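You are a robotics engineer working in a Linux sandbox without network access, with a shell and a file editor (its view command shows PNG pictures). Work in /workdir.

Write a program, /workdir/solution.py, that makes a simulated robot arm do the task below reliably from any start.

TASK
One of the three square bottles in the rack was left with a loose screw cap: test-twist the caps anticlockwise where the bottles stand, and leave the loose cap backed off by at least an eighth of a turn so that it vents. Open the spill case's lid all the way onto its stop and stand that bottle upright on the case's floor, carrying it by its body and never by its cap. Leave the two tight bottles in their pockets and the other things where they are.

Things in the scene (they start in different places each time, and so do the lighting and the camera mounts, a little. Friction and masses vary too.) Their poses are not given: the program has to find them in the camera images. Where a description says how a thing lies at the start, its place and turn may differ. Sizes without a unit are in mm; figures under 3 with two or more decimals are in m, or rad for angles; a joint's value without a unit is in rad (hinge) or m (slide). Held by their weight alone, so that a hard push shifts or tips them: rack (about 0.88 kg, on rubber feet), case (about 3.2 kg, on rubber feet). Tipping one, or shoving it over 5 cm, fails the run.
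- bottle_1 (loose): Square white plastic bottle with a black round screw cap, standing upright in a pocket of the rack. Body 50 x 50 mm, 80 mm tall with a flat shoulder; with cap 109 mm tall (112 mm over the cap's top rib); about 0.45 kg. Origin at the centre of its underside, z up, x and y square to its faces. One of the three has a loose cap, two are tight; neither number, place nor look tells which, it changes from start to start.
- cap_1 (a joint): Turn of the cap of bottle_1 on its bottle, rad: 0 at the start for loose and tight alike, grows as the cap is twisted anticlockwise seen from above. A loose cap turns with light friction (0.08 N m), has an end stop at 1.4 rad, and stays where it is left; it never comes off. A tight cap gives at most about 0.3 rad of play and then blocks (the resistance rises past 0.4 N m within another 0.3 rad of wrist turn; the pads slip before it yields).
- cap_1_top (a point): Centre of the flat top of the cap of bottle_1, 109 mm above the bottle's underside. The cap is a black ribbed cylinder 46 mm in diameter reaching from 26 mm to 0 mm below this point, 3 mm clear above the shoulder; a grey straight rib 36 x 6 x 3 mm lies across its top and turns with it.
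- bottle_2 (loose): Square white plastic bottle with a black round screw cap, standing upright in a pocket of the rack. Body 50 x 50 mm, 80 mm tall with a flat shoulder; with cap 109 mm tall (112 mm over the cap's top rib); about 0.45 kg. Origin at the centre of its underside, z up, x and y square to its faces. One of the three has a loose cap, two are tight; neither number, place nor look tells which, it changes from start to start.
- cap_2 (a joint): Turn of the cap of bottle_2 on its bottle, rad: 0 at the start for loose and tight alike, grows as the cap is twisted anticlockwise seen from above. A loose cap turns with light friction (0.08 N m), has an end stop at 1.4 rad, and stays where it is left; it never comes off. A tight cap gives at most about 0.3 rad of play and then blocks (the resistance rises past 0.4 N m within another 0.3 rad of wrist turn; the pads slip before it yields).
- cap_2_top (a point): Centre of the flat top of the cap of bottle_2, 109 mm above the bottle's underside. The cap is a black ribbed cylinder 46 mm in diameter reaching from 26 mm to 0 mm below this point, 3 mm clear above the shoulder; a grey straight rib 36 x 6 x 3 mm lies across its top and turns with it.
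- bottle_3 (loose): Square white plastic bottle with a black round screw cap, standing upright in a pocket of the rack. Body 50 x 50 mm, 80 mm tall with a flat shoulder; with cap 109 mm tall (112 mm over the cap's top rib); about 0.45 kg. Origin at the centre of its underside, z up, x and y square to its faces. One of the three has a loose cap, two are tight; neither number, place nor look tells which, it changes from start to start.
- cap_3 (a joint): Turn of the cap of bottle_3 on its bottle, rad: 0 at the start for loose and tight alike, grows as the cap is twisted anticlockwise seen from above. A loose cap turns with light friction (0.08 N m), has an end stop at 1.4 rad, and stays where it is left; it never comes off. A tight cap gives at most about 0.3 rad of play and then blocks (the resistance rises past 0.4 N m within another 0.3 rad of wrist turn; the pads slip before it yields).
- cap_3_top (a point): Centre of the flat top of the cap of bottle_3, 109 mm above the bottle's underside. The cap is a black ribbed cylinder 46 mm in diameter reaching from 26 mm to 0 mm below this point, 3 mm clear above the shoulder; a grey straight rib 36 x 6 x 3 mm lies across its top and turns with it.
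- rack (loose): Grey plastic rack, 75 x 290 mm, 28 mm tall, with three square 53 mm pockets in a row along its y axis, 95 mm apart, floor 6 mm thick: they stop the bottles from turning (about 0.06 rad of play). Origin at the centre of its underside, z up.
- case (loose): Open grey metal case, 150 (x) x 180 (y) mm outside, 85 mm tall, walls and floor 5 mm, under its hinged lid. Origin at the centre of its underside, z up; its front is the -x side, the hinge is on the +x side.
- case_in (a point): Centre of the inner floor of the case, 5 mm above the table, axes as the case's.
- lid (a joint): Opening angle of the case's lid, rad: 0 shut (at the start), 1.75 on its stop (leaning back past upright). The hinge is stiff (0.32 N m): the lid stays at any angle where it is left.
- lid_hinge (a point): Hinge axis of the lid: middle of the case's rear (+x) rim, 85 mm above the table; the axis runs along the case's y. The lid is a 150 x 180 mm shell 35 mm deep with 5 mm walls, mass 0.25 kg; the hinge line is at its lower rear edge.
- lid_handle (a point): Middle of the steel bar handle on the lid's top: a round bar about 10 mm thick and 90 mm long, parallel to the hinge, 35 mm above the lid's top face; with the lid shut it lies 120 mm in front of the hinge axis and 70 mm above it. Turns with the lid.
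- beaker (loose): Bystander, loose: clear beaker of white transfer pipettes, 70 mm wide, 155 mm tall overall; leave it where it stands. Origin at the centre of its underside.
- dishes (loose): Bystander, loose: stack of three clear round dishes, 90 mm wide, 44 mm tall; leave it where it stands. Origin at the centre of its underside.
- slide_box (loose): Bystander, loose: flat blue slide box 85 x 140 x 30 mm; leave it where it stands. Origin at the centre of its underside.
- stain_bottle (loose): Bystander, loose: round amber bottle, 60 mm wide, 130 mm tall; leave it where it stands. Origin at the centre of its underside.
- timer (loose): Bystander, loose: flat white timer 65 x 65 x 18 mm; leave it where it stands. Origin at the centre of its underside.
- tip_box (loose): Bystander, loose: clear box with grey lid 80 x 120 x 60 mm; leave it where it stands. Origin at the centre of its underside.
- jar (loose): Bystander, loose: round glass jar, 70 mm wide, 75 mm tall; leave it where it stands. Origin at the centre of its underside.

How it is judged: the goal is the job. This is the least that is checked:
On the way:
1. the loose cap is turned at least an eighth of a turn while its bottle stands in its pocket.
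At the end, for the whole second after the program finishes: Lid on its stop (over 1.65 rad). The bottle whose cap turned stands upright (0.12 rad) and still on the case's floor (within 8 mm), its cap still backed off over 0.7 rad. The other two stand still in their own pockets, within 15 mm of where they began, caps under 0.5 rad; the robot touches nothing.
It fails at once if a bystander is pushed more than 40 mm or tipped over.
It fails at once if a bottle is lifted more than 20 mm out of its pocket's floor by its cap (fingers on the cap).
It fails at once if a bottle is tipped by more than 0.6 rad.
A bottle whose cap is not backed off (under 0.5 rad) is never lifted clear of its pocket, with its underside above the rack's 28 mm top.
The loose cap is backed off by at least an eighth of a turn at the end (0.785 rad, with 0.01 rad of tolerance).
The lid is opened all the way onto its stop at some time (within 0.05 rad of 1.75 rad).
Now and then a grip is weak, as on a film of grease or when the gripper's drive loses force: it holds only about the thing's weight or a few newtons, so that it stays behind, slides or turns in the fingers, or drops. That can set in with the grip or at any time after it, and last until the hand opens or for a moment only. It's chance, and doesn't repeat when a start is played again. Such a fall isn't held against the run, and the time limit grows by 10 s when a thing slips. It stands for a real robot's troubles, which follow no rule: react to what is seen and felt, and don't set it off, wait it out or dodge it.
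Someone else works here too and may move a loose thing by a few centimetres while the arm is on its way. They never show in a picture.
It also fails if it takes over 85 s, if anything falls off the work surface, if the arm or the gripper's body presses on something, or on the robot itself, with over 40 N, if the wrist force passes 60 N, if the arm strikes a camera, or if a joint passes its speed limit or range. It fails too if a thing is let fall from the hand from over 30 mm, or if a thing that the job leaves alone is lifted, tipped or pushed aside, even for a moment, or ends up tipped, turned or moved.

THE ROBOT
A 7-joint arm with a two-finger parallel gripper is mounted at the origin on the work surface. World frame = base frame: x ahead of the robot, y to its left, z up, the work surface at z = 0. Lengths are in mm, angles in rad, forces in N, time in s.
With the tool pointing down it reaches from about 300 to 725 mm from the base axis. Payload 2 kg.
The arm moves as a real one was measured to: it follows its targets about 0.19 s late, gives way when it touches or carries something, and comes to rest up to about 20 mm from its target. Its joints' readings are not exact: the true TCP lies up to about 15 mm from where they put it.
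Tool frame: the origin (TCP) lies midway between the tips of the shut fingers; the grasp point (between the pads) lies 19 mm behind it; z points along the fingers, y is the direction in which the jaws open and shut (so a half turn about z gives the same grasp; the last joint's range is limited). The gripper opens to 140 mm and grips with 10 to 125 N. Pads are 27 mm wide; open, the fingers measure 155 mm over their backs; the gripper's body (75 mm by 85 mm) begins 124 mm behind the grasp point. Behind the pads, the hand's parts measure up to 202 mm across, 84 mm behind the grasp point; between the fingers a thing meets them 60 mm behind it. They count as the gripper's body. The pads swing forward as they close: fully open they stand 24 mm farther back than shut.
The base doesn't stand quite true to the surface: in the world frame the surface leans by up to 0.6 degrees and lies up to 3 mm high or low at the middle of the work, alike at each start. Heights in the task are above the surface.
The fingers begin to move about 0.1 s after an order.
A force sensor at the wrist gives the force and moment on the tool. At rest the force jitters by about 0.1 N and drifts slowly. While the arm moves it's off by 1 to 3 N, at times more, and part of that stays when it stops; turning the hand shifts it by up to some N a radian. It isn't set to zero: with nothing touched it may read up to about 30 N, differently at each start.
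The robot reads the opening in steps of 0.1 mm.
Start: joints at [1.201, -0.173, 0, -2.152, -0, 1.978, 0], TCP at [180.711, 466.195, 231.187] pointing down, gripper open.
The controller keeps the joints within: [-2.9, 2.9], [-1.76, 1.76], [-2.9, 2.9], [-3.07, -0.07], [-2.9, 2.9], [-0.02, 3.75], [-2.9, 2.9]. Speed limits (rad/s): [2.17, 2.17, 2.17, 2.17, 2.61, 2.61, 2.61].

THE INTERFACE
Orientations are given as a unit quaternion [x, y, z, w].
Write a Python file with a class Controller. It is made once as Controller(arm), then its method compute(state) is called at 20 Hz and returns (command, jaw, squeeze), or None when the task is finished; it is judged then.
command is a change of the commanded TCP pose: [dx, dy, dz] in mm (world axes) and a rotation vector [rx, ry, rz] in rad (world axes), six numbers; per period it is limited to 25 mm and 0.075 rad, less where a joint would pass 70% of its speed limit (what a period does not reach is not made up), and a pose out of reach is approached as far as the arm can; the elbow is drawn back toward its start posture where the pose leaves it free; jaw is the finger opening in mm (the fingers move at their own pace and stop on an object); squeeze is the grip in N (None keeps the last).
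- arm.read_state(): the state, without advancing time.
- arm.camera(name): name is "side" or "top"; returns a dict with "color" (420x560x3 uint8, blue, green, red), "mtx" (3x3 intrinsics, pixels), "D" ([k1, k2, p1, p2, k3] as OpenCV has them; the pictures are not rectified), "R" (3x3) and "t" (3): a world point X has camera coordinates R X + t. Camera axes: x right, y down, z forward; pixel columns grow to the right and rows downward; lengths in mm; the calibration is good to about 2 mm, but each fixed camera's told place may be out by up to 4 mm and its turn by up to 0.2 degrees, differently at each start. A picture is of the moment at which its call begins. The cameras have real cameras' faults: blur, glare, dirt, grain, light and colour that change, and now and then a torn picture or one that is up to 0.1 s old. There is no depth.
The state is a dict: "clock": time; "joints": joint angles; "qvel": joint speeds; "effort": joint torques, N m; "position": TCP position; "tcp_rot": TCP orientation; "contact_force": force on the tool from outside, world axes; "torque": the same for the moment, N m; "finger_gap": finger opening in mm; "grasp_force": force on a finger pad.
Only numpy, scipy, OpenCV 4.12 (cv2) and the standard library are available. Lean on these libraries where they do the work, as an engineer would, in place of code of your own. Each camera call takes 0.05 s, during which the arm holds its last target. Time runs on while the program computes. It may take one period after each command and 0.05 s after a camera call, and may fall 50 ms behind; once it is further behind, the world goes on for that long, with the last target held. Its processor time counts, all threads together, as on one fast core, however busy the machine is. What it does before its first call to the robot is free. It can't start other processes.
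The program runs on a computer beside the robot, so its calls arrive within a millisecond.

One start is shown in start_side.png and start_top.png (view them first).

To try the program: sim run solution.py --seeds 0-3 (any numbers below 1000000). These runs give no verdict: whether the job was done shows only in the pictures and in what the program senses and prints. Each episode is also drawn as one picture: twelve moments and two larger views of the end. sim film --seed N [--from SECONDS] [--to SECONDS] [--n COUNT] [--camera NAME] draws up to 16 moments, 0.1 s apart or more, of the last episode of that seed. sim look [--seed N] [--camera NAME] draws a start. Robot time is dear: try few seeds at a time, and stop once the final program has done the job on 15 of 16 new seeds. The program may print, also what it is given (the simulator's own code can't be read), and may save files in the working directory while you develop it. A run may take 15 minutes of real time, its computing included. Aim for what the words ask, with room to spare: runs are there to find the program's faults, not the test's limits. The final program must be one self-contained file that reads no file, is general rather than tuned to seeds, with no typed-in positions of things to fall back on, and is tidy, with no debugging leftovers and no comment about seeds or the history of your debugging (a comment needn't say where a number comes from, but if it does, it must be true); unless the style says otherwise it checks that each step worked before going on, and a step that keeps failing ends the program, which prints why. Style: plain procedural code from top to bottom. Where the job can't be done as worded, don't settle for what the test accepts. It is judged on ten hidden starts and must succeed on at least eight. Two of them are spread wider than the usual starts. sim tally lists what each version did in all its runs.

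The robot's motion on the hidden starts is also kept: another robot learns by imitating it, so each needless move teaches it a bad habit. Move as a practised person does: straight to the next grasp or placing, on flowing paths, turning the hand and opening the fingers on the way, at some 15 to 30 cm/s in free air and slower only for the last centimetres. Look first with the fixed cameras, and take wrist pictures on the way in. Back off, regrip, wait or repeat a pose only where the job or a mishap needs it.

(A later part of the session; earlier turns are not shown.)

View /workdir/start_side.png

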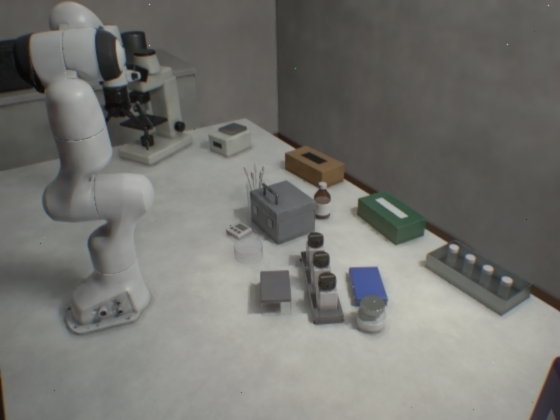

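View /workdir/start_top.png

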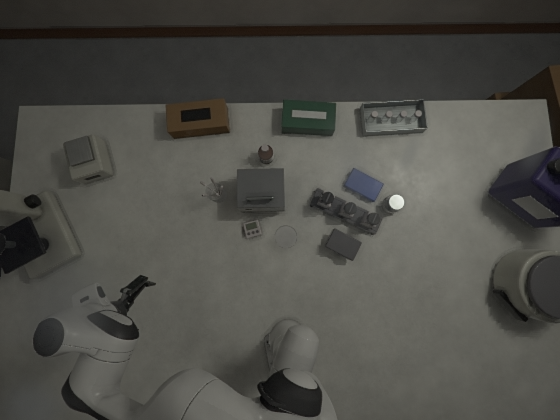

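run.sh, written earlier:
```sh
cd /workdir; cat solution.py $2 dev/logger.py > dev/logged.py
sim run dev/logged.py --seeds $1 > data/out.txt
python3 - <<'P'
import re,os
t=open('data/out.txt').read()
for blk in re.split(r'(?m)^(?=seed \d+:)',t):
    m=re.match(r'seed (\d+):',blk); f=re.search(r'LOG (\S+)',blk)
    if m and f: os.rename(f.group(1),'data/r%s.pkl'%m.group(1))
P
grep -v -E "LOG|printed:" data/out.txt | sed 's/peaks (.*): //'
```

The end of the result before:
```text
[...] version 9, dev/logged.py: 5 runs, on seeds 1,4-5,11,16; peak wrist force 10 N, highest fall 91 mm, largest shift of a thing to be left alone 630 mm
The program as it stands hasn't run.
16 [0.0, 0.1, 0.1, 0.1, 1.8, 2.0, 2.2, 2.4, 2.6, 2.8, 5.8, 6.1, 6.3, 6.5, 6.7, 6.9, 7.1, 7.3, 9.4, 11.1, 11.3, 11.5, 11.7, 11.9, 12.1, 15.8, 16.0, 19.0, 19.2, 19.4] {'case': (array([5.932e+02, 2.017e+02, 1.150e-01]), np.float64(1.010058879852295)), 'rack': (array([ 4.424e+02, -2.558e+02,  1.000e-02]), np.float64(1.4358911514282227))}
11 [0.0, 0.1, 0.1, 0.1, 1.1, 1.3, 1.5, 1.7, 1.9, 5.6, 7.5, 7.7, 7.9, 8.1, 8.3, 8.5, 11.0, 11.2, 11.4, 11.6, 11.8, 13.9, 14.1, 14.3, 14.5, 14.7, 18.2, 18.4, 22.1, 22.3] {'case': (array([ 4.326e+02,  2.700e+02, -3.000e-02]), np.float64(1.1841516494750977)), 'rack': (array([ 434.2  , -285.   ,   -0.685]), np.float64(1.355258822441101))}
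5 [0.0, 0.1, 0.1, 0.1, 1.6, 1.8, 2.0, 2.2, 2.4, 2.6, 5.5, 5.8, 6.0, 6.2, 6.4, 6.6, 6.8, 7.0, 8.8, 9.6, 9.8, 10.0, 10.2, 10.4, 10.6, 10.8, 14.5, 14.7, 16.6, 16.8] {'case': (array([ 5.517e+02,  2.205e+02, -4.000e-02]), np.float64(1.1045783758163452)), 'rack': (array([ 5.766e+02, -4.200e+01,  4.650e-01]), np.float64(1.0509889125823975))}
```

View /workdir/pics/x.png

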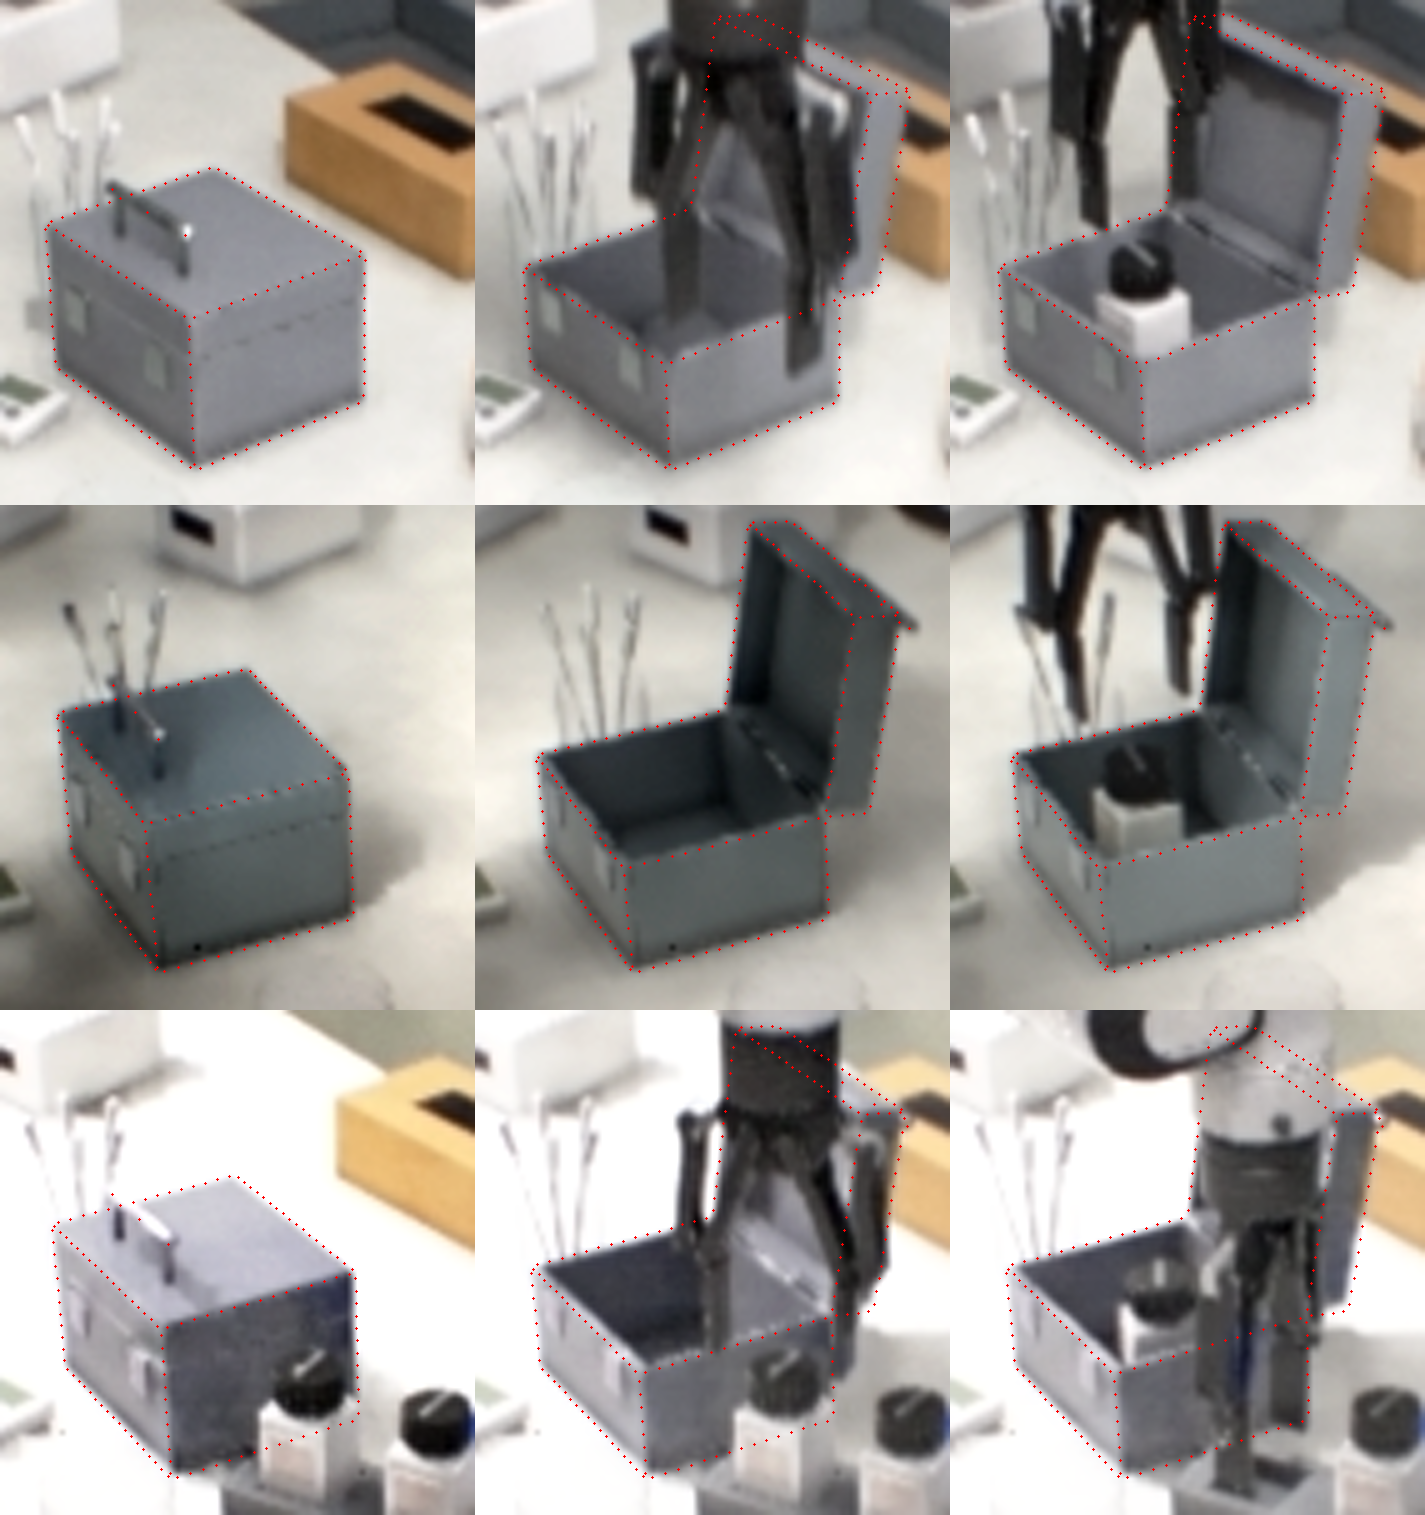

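```bash
cd /workdir; PYTHONPATH=dev python3 - <<'E'
from ed import rep,between
between('def carry(','# ---------------------------------------------------------------- the job','''def carry(robot, case, standing_z):
    """Bring the held bottle down on the case's floor; standing_z is the hand's height when it stands.

    Returns whether it was felt to land there, rather than lost or stopped on the way.
    """
    point = [-8, 0, standing_z + robot.offset[2] + 5]
    turn = QUARTER * np.clip(round((robot.pose[5] - case.pose[2]) / QUARTER), 0, 1)
    plan_arch(robot, aim(robot, case, point, turn), CARRY_Z, case, carrying=True)
    looked_at, forces = 0.0, []
    while holding(robot, BODY_WIDTH) and robot.goal[2] > standing_z - 40:
        landing = np.linalg.norm(robot.goal[:3] - robot.point[:3]) < 6 and len(forces) > 10
        if landing:
            robot.goal[2] -= 25 * PERIOD
        if robot.state["grasp_force"] < BODY_SQUEEZE / 2:
            robot.squeeze = 2 * BODY_SQUEEZE
        yield from tick(robot, free=not landing)
        lifted, to_go = robot.pose[2] - standing_z, np.linalg.norm(robot.goal[:2] - robot.pose[:2])
        if met_something(robot, forces, [5, 5, 4 if landing else 7]) and to_go < 30:
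            halt(robot, robot.pose)
            return lifted < 38
        if to_go < 200 and lifted > 90 and robot.state["clock"] > looked_at + LOOK_EVERY:
            looked_at = robot.state["clock"]
            if was_moved(case, side_view(robot)):
                halt(robot, robot.point)
                plan_arch(robot, aim(robot, case, point, turn), CARRY_Z, case, carrying=True)
    halt(robot, robot.point)
    return False


def move_bottle(robot, rack, case, pocket):
    """Take the bottle by its body and stand it in the case; if it slips out, take it up from where it stands."""
    holder, point = rack, [0, pocket, BODY_GRIP_Z]
    others = to_world(rack.pose, [[0, y, 0] for y in POCKETS if y != pocket])
    for _ in range(TRIES + 1):
        turn = QUARTER if wrist_room(holder, point) > QUARTER else 0.0
        if not (yield from reach(robot, holder, point, turn, 70, OVER_CAPS_Z, case)):
            continue
        # The fingers may not close as far as the cap's width, so the bottle can never hang by its cap.
        yield from grip(robot, BODY_WIDTH, BODY_SQUEEZE, CAP_WIDTH + 1)
        taken_at, landed, tries = robot.pose, False, 0
        while holding(robot, BODY_WIDTH) and not landed:
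            tries += 1
            if tries > TRIES:
                raise StepFailed("the bottle cannot be brought down on the case's floor")
            landed = yield from carry(robot, case, taken_at[2])
            print(f"carry {robot.state['clock']:.1f} {landed} {robot.pose[2] - taken_at[2]:.1f}")  #DBG
        yield from let_go(robot, 70)
        if landed:
            yield from wait(robot, stroke(robot, (OVER_CAPS_Z - robot.goal[2]) * UP).time, free=False)
            return
        if np.linalg.norm(robot.pose[:2] - taken_at[:2]) > 10:
            yield from wait(robot, 0.6)
            holder, point = find_fallen_bottle(robot, others), [0, 0, BODY_GRIP_Z - 3]
            if np.all(np.abs(to_local(case.pose, to_world(holder.pose, point))[:2]) < [65, 80]):
                print("The bottle slipped from the fingers, but is seen standing in the case.")
                return
    raise StepFailed("the bottle cannot be held")


''')
rep('def see_fingers(','''def find_fallen_bottle(robot, others):
    """Look below the hand for an upright bottle that is not one of the others."""
    view = side_view(robot)
    pose = np.r_[(robot.pose[:3] + robot.offset)[:2], robot.pose[5] - QUARTER]
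    shifts = grid(100, 4)
    apart = np.linalg.norm(others[:, None] - to_world(pose, [0, 0, 0]) - shifts, axis=2).min(0) > 40
    score, pose = search(sights_of(BOTTLE_TOP, pose, [view]), pose, shifts[apart], [0.0])
    print("fallen", score, pose)  #DBG
    if score < 0.6:
        raise StepFailed("the bottle slipped from the fingers and is not seen standing")
    return make_thing(BOTTLE_TOP, pose, view)


def see_fingers(''')
rep('FINGER = [','BOTTLE_TOP = [cylinder(0, 0, CAP_WIDTH, 85, 111, BLACK)]\nFINGER = [')
rep('def on_lid(','''def to_local(pose, world):
    return (world - [pose[0], pose[1], 0.0]) @ turn_z(pose[2])


def on_lid(''')
rep("turn_z(-pose[2]) @ (view.eye - [*pose[:2], 0.0])","to_local(pose, view.eye)")
rep('''    local = (points - to_world(case.pose, [108, 0, 0])) @ turn_z(case.pose[2])
    return np.linalg.norm(np.maximum(np.abs(local[..., :2]) - [30, 90], 0), axis=-1)''','''    from_middle = to_local(case.pose, points)[..., :2] - [106, 0]
    return np.linalg.norm(np.maximum(np.abs(from_middle) - [30, 90], 0), axis=-1)''')
between('def halt(','def settle','''def halt(robot, pose):
    """Drop the rest of the path and stay at the given pose."""
    robot.strokes, robot.goal, robot.point, robot.velocity = [], pose.copy(), pose, np.zeros(6)


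''')
rep('''                halt(robot)
                plan_arch''','''                halt(robot, robot.point)
                plan_arch''')
between("        forces.append(side_force(robot) + upward","            print(f\"bump",'''        if met_something(robot, forces, [2.5, 2.5, 7]):
''')
between('def upward_force','def side_force','')
rep('''/ SENSOR_TO_PADS
''','''/ SENSOR_TO_PADS


def met_something(robot, forces, limits):
    """Add the present force to the list; tell whether the last two stand out from those before by the limits."""
    forces.append(side_force(robot) + robot.state["contact_force"][2] * UP)
    return len(forces) > 6 and np.any(np.abs(forces[-2:] - np.median(forces[-20:], axis=0)).min(0) > limits)
''')
rep("looked_at + 0.19","looked_at + LOOK_EVERY")
rep("TRIES = 3\n","LOOK_EVERY = 0.19\nTRIES = 3\n")
rep("CARRY_Z = 180.0","CARRY_Z = 194.0  # clears the other caps even with the bottle slid down to the fingertips")
rep("# The arm: link","BAR_SQUEEZE = 20.0\nCAP_SQUEEZE = 22.0\nBODY_SQUEEZE = 35.0\n\n# The arm: link")
rep("BAR_WIDTH, 20, 0","BAR_WIDTH, BAR_SQUEEZE, 0")
between("            # The camera is least sure","            robot.jaw = robot.state",'''            shift = jaws * miss
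            if abs(robot.sight @ jaws) > 0.55:
                # The camera cannot judge along its line of sight, so the miss is mostly put down to that.
                doubt = jaws + 12 * robot.sight * (robot.sight @ jaws)
                shift = doubt * miss / (doubt @ jaws)
                robot.offset = robot.offset - shift
            print(f"touch {robot.state['clock']:.1f} w{width} off {off_centre:.1f} miss {miss:.1f}", robot.offset.round(1))  #DBG
''')
rep('''        thing.pose = pose
    return''','''        print("MOVED", thing.pose, pose, here, score, thing.score)  #DBG
        thing.pose = pose
    return''')
import ed
s=ed.s.replace('halt(robot)','halt(robot, robot.pose)').replace('CAP_WIDTH, 22, 30','CAP_WIDTH, CAP_SQUEEZE, 30')
open('solution.py','w').write(s)
E
cat > dev/mv.py <<'E'
import sys,pickle,time,io,contextlib; sys.path.insert(0,'/workdir')
from solution import *
np.set_printoptions(precision=2,suppress=True,linewidth=200)
rng=np.random.default_rng(0)
for s in sys.argv[1:]:
    log,pics=pickle.load(open(f'/workdir/data/r{s}.pkl','rb'));ph={}
    for n,st,c in pics[4:-2]:
        l=max((l for l in log if l['st']['clock']<st['clock']-.01),key=lambda l:l['st']['clock'])
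        if l['names'][-1] in('reach','carry') and n=='side': ph.setdefault(l['names'][-2] if l['names'][-1]=='reach' else 'carry',[]).append((l,make_view([c]),st))
    o=''
    for k,key,shape in (('pull_lid','case',case_shape(0)),('cap_is_loose','rack',RACK),('carry','case',case_shape(1.75))):
        if k not in ph: continue
        pose,sc=ph[k][0][0]['things'][key];res=[];mg=[];t=time.process_time();n=0
        for l,v,st in ph[k]:
            si=sights_of(shape,pose,[v]);here=search(si,pose,grid(1,1),[0.])[0]
            ok=0
            for i in range(4):
                a=rng.uniform(0,6.3);d=rng.uniform(15,45)
                p=pose+[d*np.cos(a),d*np.sin(a),rng.uniform(-.15,.15)];th=SimpleNamespace(shape=shape,pose=p,score=sc,last_seen=p)
                was_moved(th,v);e=np.linalg.norm(th.last_seen[:2]-pose[:2]);n+=1
                res.append('.' if e<5 and abs(th.last_seen[2]-pose[2])<.06 else ('-' if th.last_seen is p else 'X'))
            th=SimpleNamespace(shape=shape,pose=pose,score=sc,last_seen=pose);was_moved(th,v);res.append(' ' if th.last_seen is pose else '!');mg.append(here/sc)
        print(s,k[:5],'min %.2f %.0fms'%(min(mg),(time.process_time()-t)/n*1000),''.join(res))
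E
OMP_NUM_THREADS=1 python3 dev/mv.py 1 4 5 11 16
```

```text
1 pull_ min 0.92 8ms .... .... .... .... .... .... 
1 cap_i min 0.89 9ms .... .... .... .... .... .... 
1 carry min 0.88 7ms .... .... .... .... ..X. .... XXX. 
4 pull_ min 0.96 7ms .... .... .... .... .... .... 
4 cap_i min 0.94 9ms .... .... .... .... .... .... .... .... 
4 carry min 0.72 9ms .... .... .... .... .... .... 
5 pull_ min 0.89 7ms .... .... .... .... .... .... 
5 cap_i min 0.99 10ms .... .... .... .... .... .... .... 
5 carry min 0.89 9ms .... .... .... 
11 pull_ min 1.05 7ms .... .... .... .... .... 
11 cap_i min 0.74 10ms .... .... .... .... .... .... .... .... .... .... .... .... .... .... .... .... 
11 carry min 0.85 7ms .... .... .... .... .... .... .... 
16 pull_ min 0.91 7ms .... .... .... .... .... .... 
16 cap_i min 0.95 10ms .... .... .... .... .... .... 
16 carry min 0.73 9ms XXXX .... .... .... .... ....
```

```bash
cd /workdir; cat > dev/check.py <<'E'
import sys,pickle; sys.path.insert(0,'/workdir')
from solution import *
np.set_printoptions(precision=1,suppress=True,linewidth=200)
def project(v,X):
    a=(X-v.eye)@v.KR.T; return a[...,:2]/a[...,2:]
tiles=[]
for s in sys.argv[1:]:
    log,pics=pickle.load(open(f'/workdir/data/r{s}.pkl','rb'))
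    c0,c1=pics[2][2],pics[-2][2];v=make_view([c1]);T=log[-1]['things'];cp,rp=T['case'][0],T['rack'][0]
    A=np.arange(1.55,1.9,.01);sc=[search(sights_of([moved(LID,turn_y(a),HINGE)],cp,[v],[CASE_BODY]),cp,grid(0,1),[0.])[0] for a in A]
    dc=refine(sights_of(case_shape(1.75),cp,[v]),cp,9)[1]-cp;dr=refine(sights_of(RACK,rp,[v]),rp,9)[1]-rp
    # side force on caps
    mx=0;base=None
    for l in log:
        f=np.cross(UP,l['st']['torque'])/.24
        if 'cap_is_loose' in l['names']:
            if l['st']['grasp_force']==0: base=f
            elif base is not None: mx=max(mx,np.linalg.norm(f-base))
    low=[(round(l['st']['clock'],1),l['names'][-1],round(l['st']['grasp_force'])) for l in log if l['names'] and (l['names'][-1] in('carry','twist') or l['names'][-2:]==['pull_lid','swing_lid']) and l['st']['grasp_force']<15]
    print(s,'lid %.2f'%A[np.argmax(sc)],'dcase',dc[:2],'drack',dr[:2],'capside %.1f'%mx,'case',cp*[1,1,10],'rack',rp*[1,1,10],'q7 %.2f q4 %.2f'%(min(l['st']['joints'][6] for l in log),max(l['st']['joints'][3] for l in log)),low[:2],len(low))
    u=project(v,(to_world(cp,[0,0,90])+to_world(rp,[0,0,40]))/2).round()+[8,0]
    a,b=[cv2.getRectSubPix(c['color'],(231,181),tuple(u)).astype(np.float32) for c in (c0,c1)]
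    a,b=[x*170/np.percentile(x,70,axis=(0,1)) for x in (a,b)]
    ov=np.dstack([a.mean(2),b.mean(2),a.mean(2)])
    im=cv2.resize(np.clip(np.hstack([b,ov]),0,255).astype(np.uint8),None,fx=1.9,fy=1.9,interpolation=cv2.INTER_CUBIC);cv2.putText(im,s,(4,22),0,.8,(0,0,255),2);tiles.append(im)
tiles+=[tiles[0]*0]*(len(tiles)%2)
cv2.imwrite('/workdir/pics/x.png',np.vstack([np.hstack(tiles[i:i+2]) for i in range(0,len(tiles),2)]))
E
sed -i 's/"LOG|printed:"/"LOG|printed:|drawn"/' dev/run.sh
bash dev/run.sh 5,100-104; python3 dev/check.py 5 100 101 102 103 104
```

View /workdir/pics/x.png

```text
seed 5: ran (21.8 s, 0.25 s of it while the program computed)
  {'wrist_N': 7.05, 'joint_speed': 0.52}
    touch 3.7 w10.0 off -4.3 miss -4.5 [-7.6  5.  -0.5]
    swing 5.4 1.206 1.253 False
    lid seen 1.26
    swing 9.2 1.757 1.818 True
    lid seen 1.75
    touch 12.5 w46.0 off -2.8 miss -1.8 [-6.6  4.5 -0.3]
    twist 14.8 1.470 True
    touch 16.3 w50.0 off 1.8 miss 0.7 [-6.2  5.2 -0.7]
    carry 19.5 True -1.1
seed 100: ran (30.18 s, 0.18 s of it while the program computed)
  {'wrist_N': 6.62, 'joint_speed': 0.44}
    touch 3.8 w10.0 off -7.3 miss -10.1 [-12.7  -2.6  -7.2]
    swing 5.6 1.214 1.259 False
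    lid seen 1.26
    swing 9.2 1.801 1.858 True
    lid seen 1.75
    twist 14.1 0.284 True
    twist 17.5 0.287 True
    twist 22.4 1.489 True
    carry 27.9 True -2.6
seed 101: ran (29.87 s, 0.22 s of it while the program computed)
  {'wrist_N': 7.49, 'joint_speed': 0.44}
    touch 3.2 w10.0 off -5.8 miss -5.8 [-9.6 -2.4 -5. ]
    swing 4.9 1.208 1.254 False
    lid seen 1.26
    swing 8.4 1.766 1.813 True
    lid seen 1.75
    touch 12.5 w46.0 off -4.3 miss -3.9 [-7.7  3.5 -4.9]
    twist 13.3 0.257 True
    touch 15.6 w46.0 off -2.3 miss -1.5 [-6.9  5.1 -5.8]
    twist 16.3 0.257 True
    touch 18.8 w46.0 off 2.3 miss 0.4 [-7.1  4.7 -5.6]
    twist 21.1 1.489 True
    touch 22.5 w50.0 off 3.3 miss 3.1 [-7.1  4.7 -5.6]
    carry 27.6 True -3.1
seed 102: ran (22.83 s, 0.23 s of it while the program computed)
  {'wrist_N': 10.51, 'joint_speed': 0.54}
    touch 3.0 w10.0 off -5.8 miss -5.7 [-10.5 -10.8  -3.5]
    swing 5.6 1.756 1.873 True
    lid seen 1.75
    touch 9.5 w46.0 off -4.3 miss -5.0 [-8.7 -4.9 -4.2]
    twist 10.4 0.289 True
    touch 12.5 w46.0 off -3.8 miss -3.0 [-7.2 -2.1 -5.7]
    twist 14.8 1.485 True
    carry 20.5 True -1.7
seed 103: ran (26.26 s, 0.21 s of it while the program computed)
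  {'wrist_N': 7.67, 'joint_speed': 0.45}
    swing 5.6 1.224 1.262 False
    lid seen 1.27
    swing 9.4 1.720 1.801 True
    lid seen 1.75
    touch 13.0 w46.0 off -8.8 miss -9.6 [-8.1 16.1 -4.1]
    twist 14.0 0.302 True
    twist 18.4 1.489 True
    carry 24.0 True -2.6
seed 104: ran (23.24 s, 0.19 s of it while the program computed)
  {'wrist_N': 7.62, 'joint_speed': 0.53}
    touch 3.6 w10.0 off -4.3 miss -5.2 [-15.2  -1.8  -3.9]
    swing 6.1 1.745 1.829 True
    lid seen 1.75
    touch 9.9 w46.0 off -2.8 miss -2.3 [-14.5   1.7  -4.3]
    twist 10.8 0.289 True
    touch 13.5 w46.0 off -2.3 miss -2.9 [-12.9   4.8  -6.1]
    twist 15.8 1.488 True
    carry 20.9 True -2.1
6 run
5 lid 1.72 dcase [-0.4  0.8] drack [-0.8 -0.8] capside 2.8 case [551.7 220.5  -0.4] rack [576.6 -42.    4.7] q7 -2.01 q4 -1.46 [] 0
100 lid 1.74 dcase [2.2 0.8] drack [-0.4 -0.8] capside 2.5 case [595.8 185.2   0.2] rack [608.2 -96.2  -2.2] q7 -1.69 q4 -1.37 [] 0
101 lid 1.74 dcase [-0.4  0.4] drack [-0.4 -0.4] capside 4.8 case [506.8 323.7   1.1] rack [ 527.2 -169.2    0.1] q7 -2.09 q4 -1.42 [] 0
102 lid 1.77 dcase [ 0.8 -1. ] drack [-0.4  0. ] capside 4.5 case [471.7 322.8  -1.6] rack [474.6 -88.8  -3. ] q7 -1.49 q4 -1.04 [] 0
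103 lid 1.69 dcase [-0.8 -2.6] drack [-0.4  0. ] capside 4.0 case [548.6 103.9   0.5] rack [ 430.2 -229.4   -2.7] q7 -1.86 q4 -1.48 [] 0
104 lid 1.72 dcase [0.  2.2] drack [0. 0.] capside 2.7 case [521.8 180.6  -0.8] rack [ 532.  -124.2   -0.1] q7 -1.85 q4 -1.00 [] 0
```

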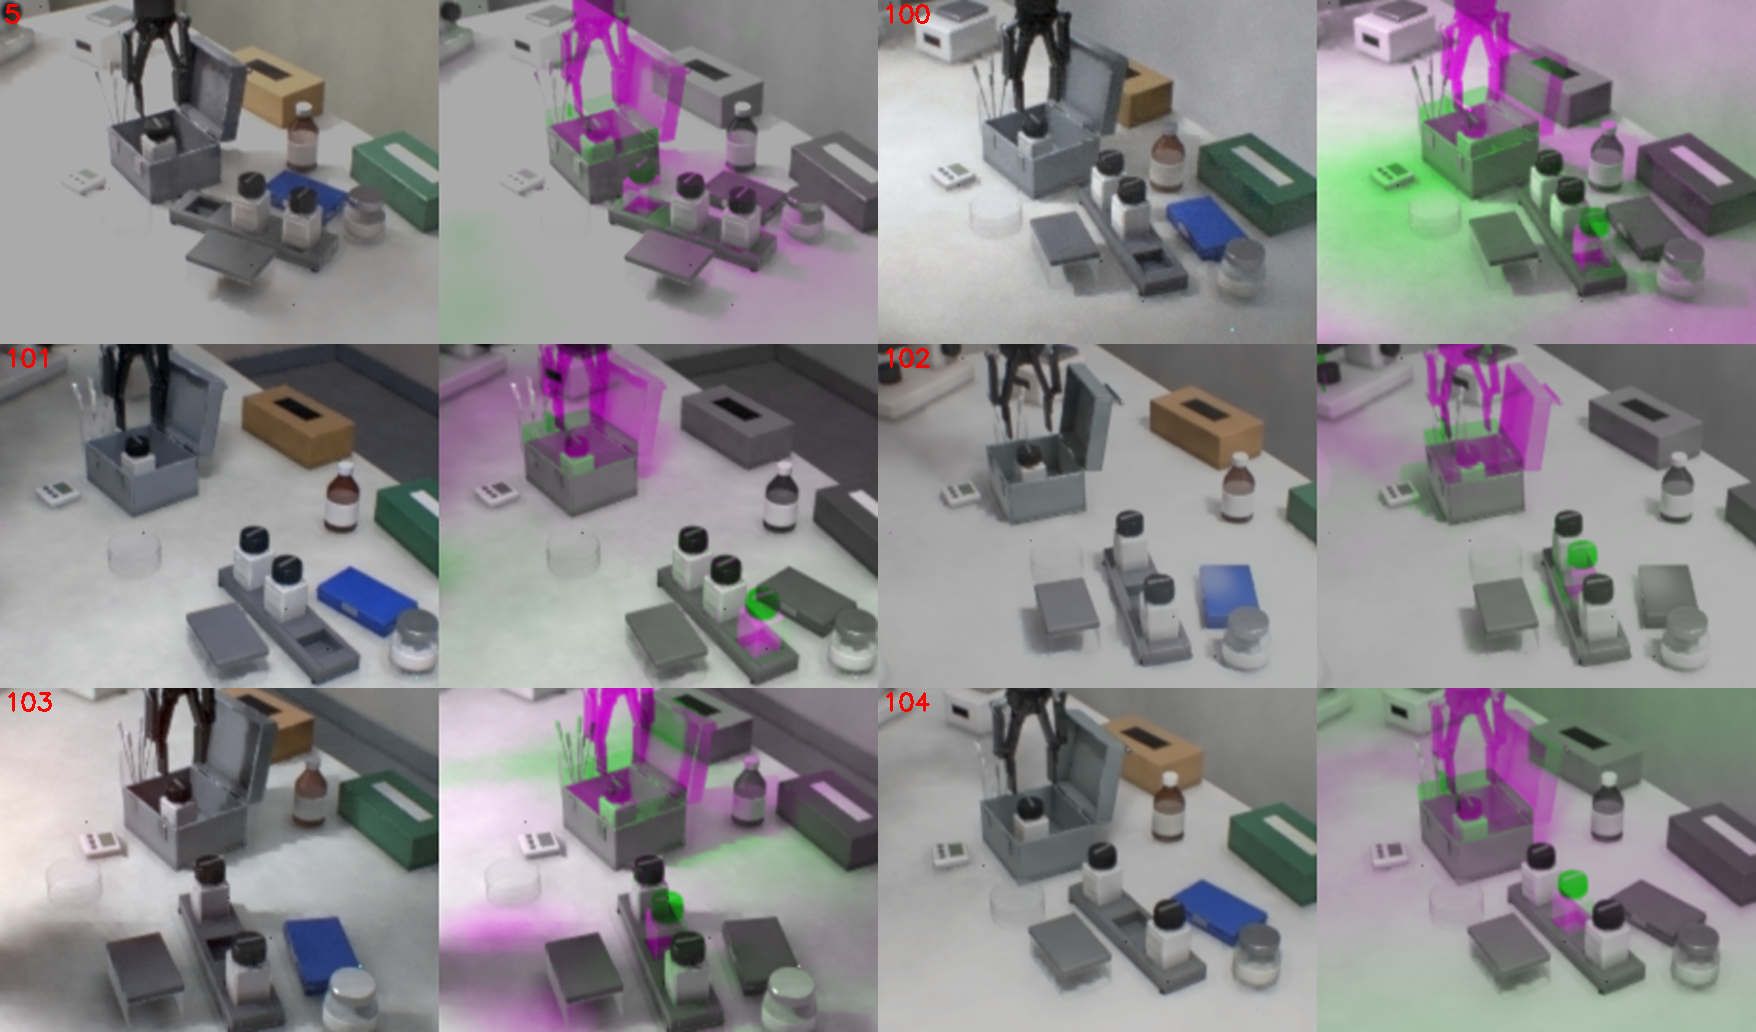

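```bash
cd /workdir; python3 dev/show.py 103 8.0 10.0 2 | cut -c1-170; echo; python3 dev/show.py 103 12.8 14.2 1| cut -c1-170; echo;  python3 dev/show.py 102 5.0 6.2 1| cut -c1-170; python3 dev/plot.py 101
```

View /workdir/pics/x.png

```text
8.01 reach/settle [556.0  94.0 196.9] 1.62 e [-1.6  2.2  2.0  0.1 -0.1  0.5] F [1.3 0.5 7.0] T [  6.7 -16.4  -0.7] 30 30.0 0.0
8.11 reach/settle [556.1  94.9 198.0] 1.62 e [-1.8  1.3  0.9  0.0  0.1  0.4] F [1.0 0.2 7.1] T [  8.2 -16.9  -0.4] 30 30.0 0.0
8.21 reach/settle [556.2  95.9 199.1] 1.62 e [-1.9  0.3 -0.2 -0.0  0.3  0.2] F [1.1 0.5 7.3] T [  9.2 -17.4   1.6] 30 30.0 0.0
8.31 push_li/swing_l [555.8  96.7 199.8] 1.62 e [-0.4 -0.4 -0.4 -0.0  0.3  0.1] F [1.4 0.5 7.0] T [  8.5 -16.4   0.5] 30 30.0 0.0
8.41 push_li/swing_l [555.2  97.0 200.0] 1.62 e [ 5.3 -0.5  1.5 -0.0  0.2 -0.0] F [0.7 0.9 6.9] T [  8.1 -11.4   0.5] 30 30.0 0.0
8.51 push_li/swing_l [557.3  97.5 202.5] 1.62 e [12.7 -0.5  2.5  0.0  0.1 -0.0] F [-0.3  1.2  6.8] T [ 7.2 -2.2  1.0] 30 30.0 0.0
8.61 push_li/swing_l [565.5  98.2 208.5] 1.62 e [18.6 -0.5  0.4  0.2  0.2  0.0] F [0.0 0.9 8.0] T [11.6 -4.8  3.1] 30 30.0 0.0
8.71 push_li/swing_l [575.3  98.3 212.8] 1.62 e [26.6  0.2 -1.2  0.7 -0.8  0.2] F [-1.5  0.8  5.6] T [14.5 66.3  0.1] 30 30.0 1.0
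8.81 push_li/swing_l [590.7  98.9 216.2] 1.62 e [28.8  0.5 -3.8  1.2 -1.5  0.4] F [-1.2  1.5  5.9] T [ 5.2 58.9 -1.1] 30 30.0 1.1
8.91 push_li/swing_l [610.6  99.8 217.6] 1.62 e [21.0  0.2 -6.0  1.3 -1.6  0.5] F [-1.0  2.5  9.4] T [ 8.3 39.9 -1.6] 30 30.0 1.0
9.01 push_li/swing_l [629.1 100.6 215.8] 1.62 e [ 8.1 -0.3 -4.9  1.2 -1.2  0.5] F [ 1.8  1.1 10.5] T [16.2  6.7 -1.0] 30 30.0 0.8
9.11 push_li/swing_l [638.0 100.4 210.9] 1.61 e [ 3.7  0.1 -0.7  1.2 -1.3  0.6] F [1.6 2.0 7.5] T [16.0  6.0 -0.6] 30 30.0 0.7
9.21 push_li/swing_l [640.2 100.1 208.6] 1.62 e [ 5.9  0.7  0.8  1.1 -1.4  0.6] F [-1.8  0.7  8.3] T [12.9 95.5 -2.3] 30 30.0 2.0
9.31 push_li/swing_l [640.1 100.1 208.9] 1.62 e [10.4  0.9 -0.5  1.1 -1.9  0.6] F [-2.5  0.9  6.6] T [  3.6 103.6  -2.4] 30 30.0 1.9
9.41 push_li/wait [640.2 100.1 208.9] 1.61 e [-1.9 -0.1 -0.1  0.0 -0.3  0.0] F [-4.7  0.9  7.4] T [ -3.2 159.1  -2.1] 30 30.0 2.8
9.51 push_li/wait [639.9 100.0 208.9] 1.61 e [-4.9 -0.2 -0.1  0.1 -0.7  0.0] F [-2.5  0.6  8.2] T [ -5.4 104.4  -2.4] 30 30.0 2.2
9.66 cap_is_/reach [636.8  99.9 208.1] 1.62 e [-5.2 -0.3  5.9 -0.0 -0.4 -0.1] F [1.7 0.7 6.4] T [ 11.0 -24.3   0.0] 30 30.0 0.0
9.76 cap_is_/reach [633.7  99.8 208.9] 1.62 e [-2.4 -0.2 15.9 -0.0 -0.2 -0.2] F [-0.8  0.5  4.7] T [4.6 7.5 0.0] 30 30.0 0.0
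9.86 cap_is_/reach [634.4 100.5 218.9] 1.62 e [-3.6 -1.5 17.6 -0.1  0.4 -0.9] F [0.5 2.3 6.1] T [  7.8 -18.0   0.7] 30 30.0 0.0
9.96 cap_is_/reach [634.1 101.5 235.5] 1.62 e [-6.3 -7.1  9.9 -0.1  0.4 -4.3] F [1.9 1.8 9.5] T [ 16.6 -24.9   2.6] 30 30.0 0.0

12.81 cap_is_/grip [ 468.3 -145.5   90.8] -0.17 e [ 0.4  0.4  1.5  0.2 -0.3  0.2] F [-0.9 -2.2  6.5] T [-29.5   8.1  -3.9] 62 71.2 0.0
12.86 cap_is_/grip [ 468.5 -145.6   91.1] -0.17 e [ 0.2  0.5  1.3  0.2 -0.2  0.2] F [-0.9 -1.9  6.6] T [-29.5   9.0  -3.9] 59 68.2 0.0
12.91 cap_is_/grip [ 468.6 -145.7   91.4] -0.17 e [ 0.1  0.6  1.0  0.2 -0.1  0.2] F [-1.5 -2.2  7.0] T [-30.0   8.8  -4.7] 56 65.2 0.0
12.96 cap_is_/grip [ 468.7 -145.9   91.8] -0.17 e [-0.5  0.0  1.0  0.2 -0.0  0.2] F [-1.1 -2.1  6.6] T [-39.1  11.4  -4.9] 56 62.2 0.2
13.01 cap_is_/grip [ 468.8 -146.4   92.2] -0.17 e [-1.5 -1.2  1.7  0.2  0.1  0.2] F [-1.1 -2.1  6.4] T [-35.0  12.1  -3.7] 53 59.2 0.1
13.06 cap_is_/grip [ 468.9 -147.3   92.9] -0.17 e [-2.7 -2.2  2.3  0.2  0.2  0.2] F [-2.3 -2.8  6.1] T [-64.0  36.2  -5.0] 50 56.2 0.6
13.11 cap_is_/grip [ 468.8 -148.5   93.8] -0.17 e [-3.6 -2.9  2.6  0.2  0.3  0.2] F [-0.7 -2.5  7.1] T [-36.6   7.2  -4.5] 47 56.2 0.0
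13.16 cap_is_/grip [ 468.2 -149.7   95.1] -0.17 e [-3.9 -3.1  2.3  0.2  0.4  0.0] F [-1.0 -1.0  6.3] T [-30.9   7.0  -5.0] 30 53.3 0.0
13.21 cap_is_/grip [ 467.3 -151.1   96.5] -0.17 e [-3.5 -2.5  1.4  0.2  0.4 -0.2] F [-1.3 -1.0  6.6] T [-25.4   6.8  -5.2] 30 50.3 0.0
13.26 cap_is_/grip [ 466.3 -152.5   98.0] -0.17 e [-2.7 -1.4  0.1  0.1  0.4 -0.5] F [-1.0 -2.4  7.8] T [-30.3  11.2  -6.0] 30 47.3 0.0
13.31 cap_is_/grip [ 465.5 -153.5   98.9] -0.16 e [-1.8 -0.5 -0.8  0.1  0.4 -0.7] F [-0.4 -2.8  4.4] T [-41.8   5.6  -4.7] 30 44.7 23.4
13.36 cap_is_/twist [ 464.3 -153.8   98.6] -0.16 e [-0.6 -0.1 -0.5  0.0  0.1  0.1] F [-0.2 -2.1  3.6] T [-38.6 -10.2  -7.9] 30 44.7 23.3
13.41 cap_is_/twist [ 464.1 -153.7   98.5] -0.16 e [-0.4 -0.3 -0.4  0.0  0.1  2.0] F [-0.3 -2.6  4.8] T [-63.4 -17.4  -6.8] 30 44.7 23.4
13.46 cap_is_/twist [ 464.3 -153.3   98.5] -0.16 e [-0.6 -0.7 -0.4  0.0  0.1  4.7] F [-0.4 -2.7  4.6] T [-65.6 -24.1 -11.5] 30 44.7 23.5
13.51 cap_is_/twist [ 464.4 -152.9   98.5] -0.14 e [-0.7 -1.1 -0.4  0.0  0.1  6.3] F [-0.1 -2.6  5.4] T [-61.7 -43.8 -13.7] 30 44.7 23.5
13.56 cap_is_/twist [ 464.5 -152.6   98.5] -0.12 e [-0.8 -1.4 -0.4  0.0  0.1  6.7] F [-0.8 -3.6  6.4] T [-82.7 -35.6 -15.4] 30 44.7 23.5
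13.61 cap_is_/twist [ 464.4 -152.7   98.5] -0.08 e [-0.8 -1.3 -0.4  0.0  0.1  6.3] F [ 0.8 -2.2  5.1] T [-54.3 -51.9 -12.2] 30 44.7 23.5
13.66 cap_is_/twist [ 464.4 -152.9   98.6] -0.05 e [-0.7 -1.1 -0.5  0.0  0.1  6.2] F [ 0.6 -2.4  6.0] T [-27.1 -55.9 -14.1] 30 44.7 23.5
13.71 cap_is_/twist [ 464.4 -152.9   98.6] -0.02 e [-0.8 -1.1 -0.5  0.0  0.1  6.4] F [ 1.9 -2.6  6.1] T [-31.8 -53.4 -14.4] 30 44.7 23.5
13.76 cap_is_/twist [ 464.4 -152.8   98.6] 0.00 e [-0.8 -1.1 -0.5  0.0  0.1  6.5] F [ 0.9 -3.3  5.4] T [-43.4 -50.4 -15.4] 30 44.7 23.5
13.81 cap_is_/twist [ 464.4 -153.0   98.6] 0.03 e [-0.7 -1.0 -0.5  0.0  0.1  6.7] F [ 1.4 -2.6  5.0] T [-49.6 -61.2 -18.7] 30 44.7 23.5
13.86 cap_is_/twist [ 464.3 -153.3   98.6] 0.06 e [-0.7 -0.7 -0.5  0.1  0.1  6.9] F [ 1.7 -3.0  4.8] T [-73.4 -73.5 -21.6] 30 44.7 23.5
13.91 cap_is_/twist [ 464.2 -153.7   98.7] 0.09 e [-0.5 -0.2 -0.6  0.0  0.2  7.2] F [ 1.7 -2.8  4.6] T [-57.6 -79.2 -26.0] 30 44.7 23.4
13.96 cap_is_/twist [ 464.2 -153.8   98.8] 0.11 e [-0.5 -0.1 -0.6 -0.1  0.2  7.5] F [ 0.9 -1.8  5.5] T [-54.1 -76.1 -37.0] 30 44.7 23.3
14.01 cap_is_/let_go [ 464.2 -153.9   98.8] 0.14 e [0.0 0.0 0.0 0.0 0.0 0.0] F [ 0.5 -1.9  5.5] T [-53.0 -62.6 -48.2] 70 44.7 23.1
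14.06 cap_is_/let_go [ 464.1 -153.9   98.8] 0.17 e [ 0.0  0.0 -0.0 -0.1  0.0 -2.6] F [ 0.7 -1.9  5.9] T [-54.7 -50.2 -60.8] 70 44.7 22.8
14.11 cap_is_/let_go [ 464.1 -154.0   98.8] 0.19 e [ 0.0  0.1 -0.0 -0.1  0.0 -4.8] F [ 0.9 -2.2  5.9] T [-63.0 -42.6 -64.6] 70 44.7 22.7
14.16 cap_is_/let_go [ 463.9 -154.0   98.7] 0.19 e [ 0.2  0.1  0.0 -0.2  0.0 -5.2] F [-0.0 -2.1  6.7] T [-28.4   1.3  -2.2] 70 54.7 0.0

5.03 pull_li/swing_l [634.2 303.5 192.8] 1.40 e [14.1  4.2 -7.6  1.7 -2.6  1.2] F [ 3.3 -5.5  1.1] T [-69.4  85.3 -38.6] 0 10.3 19.6
5.08 pull_li/swing_l [638.7 302.7 189.4] 1.40 e [11.2  4.7 -5.5  1.5 -2.6  1.3] F [ 3.8 -5.1  0.6] T [-53.9  72.0 -40.2] 0 10.3 19.5
5.13 pull_li/swing_l [641.5 302.2 187.2] 1.40 e [ 9.9  5.0 -4.6  1.4 -2.6  1.4] F [ 4.5 -4.1  1.6] T [-29.6  76.6 -42.7] 0 10.2 19.5
5.18 pull_li/swing_l [642.9 302.0 186.0] 1.40 e [10.1  4.9 -4.7  1.3 -2.7  1.4] F [ 4.2 -5.5  1.3] T [-67.4  93.6 -39.9] 0 10.2 19.6
5.23 pull_li/swing_l [643.5 302.0 185.6] 1.40 e [11.0  4.7 -5.6  1.2 -2.7  1.3] F [ 3.7 -6.4  1.2] T [-94.5 107.1 -39.1] 0 10.2 19.9
5.28 pull_li/swing_l [644.0 301.9 185.2] 1.41 e [12.1  4.5 -6.6  1.3 -2.6  1.0] F [ 2.8 -6.0  1.1] T [-103.2  114.5  -40.5] 0 10.2 20.4
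5.33 pull_li/swing_l [644.5 301.8 184.8] 1.41 e [13.0  4.4 -7.5  1.4 -2.6  0.9] F [ 3.1 -6.5  1.6] T [-106.5  114.6  -41.9] 0 10.2 20.9
5.38 pull_li/swing_l [645.3 301.6 184.2] 1.41 e [13.6  4.3 -8.3  1.5 -2.5  0.8] F [ 2.6 -6.2  1.7] T [-106.5  115.0  -42.6] 0 10.2 21.1
5.43 pull_li/swing_l [646.3 301.4 183.4] 1.41 e [14.1  4.3 -8.9  1.6 -2.5  0.7] F [ 3.1 -6.0  2.4] T [-104.8  105.0  -42.8] 0 10.2 21.2
5.48 pull_li/swing_l [647.4 301.2 182.4] 1.41 e [14.4  4.3 -9.3  1.7 -2.4  0.7] F [ 3.2 -6.0  1.9] T [-100.0   98.5  -43.4] 0 10.2 21.4
5.53 pull_li/swing_l [648.7 301.0 181.3] 1.41 e [14.6  4.3 -9.6  1.7 -2.4  0.7] F [ 2.9 -5.8  6.8] T [-98.4 144.7 -45.6] 0 10.2 21.9
5.58 pull_li/let_go [649.3 301.1 180.9] 1.41 e [0.0 0.0 0.0 0.0 0.0 0.0] F [-1.3 -7.3  7.0] T [-126.2  260.0  -44.4] 22 10.2 21.7
5.63 pull_li/let_go [649.0 301.1 181.0] 1.41 e [ 0.2 -0.0 -0.1 -0.1 -0.2 -0.0] F [-1.4 -8.0  5.8] T [-136.6  254.7  -41.3] 22 10.2 21.6
5.68 pull_li/let_go [649.0 301.1 181.0] 1.41 e [ 0.3  0.0 -0.1 -0.2 -0.3  0.0] F [ 0.1 -6.5  7.2] T [-98.4 225.9 -44.0] 22 10.2 21.7
5.73 cap_is_/reach [648.9 301.5 181.3] 1.41 e [ 0.4 -0.4  0.7 -0.2 -0.3 -0.1] F [ 5.3 -4.9 -0.3] T [-13.4   4.0  -1.5] 22 19.8 0.0
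5.83 cap_is_/reach [648.7 302.0 181.4] 1.41 e [ 0.5 -0.9  3.7 -0.2 -0.3 -0.2] F [ 5.8 -4.1 -0.4] T [ -1.7 -11.1  -3.0] 22 22.0 0.0
5.88 cap_is_/reach [648.6 302.4 181.4] 1.41 e [ 0.7 -1.3  8.2 -0.3 -0.3 -0.2] F [ 5.6 -4.3 -1.0] T [-3.1 -8.7 -2.6] 22 22.0 0.0
5.93 cap_is_/reach [649.1 302.8 182.4] 1.41 e [ 0.1 -1.7 12.9 -0.3 -0.1 -0.3] F [ 6.0 -4.9 -3.1] T [ -4.0 -13.5  -2.2] 22 22.0 0.0
5.98 cap_is_/reach [650.0 303.3 186.2] 1.41 e [-0.8 -2.1 15.3 -0.3  0.1 -0.4] F [ 6.8 -5.0 -2.7] T [ -5.5 -14.1  -2.3] 22 22.0 0.0
6.03 cap_is_/reach [650.7 303.9 193.2] 1.41 e [-1.4 -2.8 15.1 -0.3  0.4 -0.5] F [ 6.8 -4.1 -1.4] T [ -3.8 -12.1  -2.1] 22 22.0 0.0
6.08 cap_is_/reach [651.0 304.4 201.5] 1.42 e [-1.8 -3.3 13.7 -0.3  0.5 -0.7] F [ 5.7 -4.3 -1.6] T [ -2.4 -11.3  -1.9] 22 22.0 0.0
6.13 cap_is_/reach [650.9 304.6 210.1] 1.42 e [-1.6 -3.5 11.8 -0.4  0.6 -0.8] F [ 5.4 -4.9 -1.5] T [ -1.7 -10.3  -3.1] 22 22.0 0.0
6.18 cap_is_/reach [650.4 304.5 218.4] 1.42 e [-1.2 -3.4  9.9 -0.3  0.6 -0.9] F [ 4.7 -4.6  0.2] T [-1.5 -9.2 -2.7] 22 22.0 0.0
```

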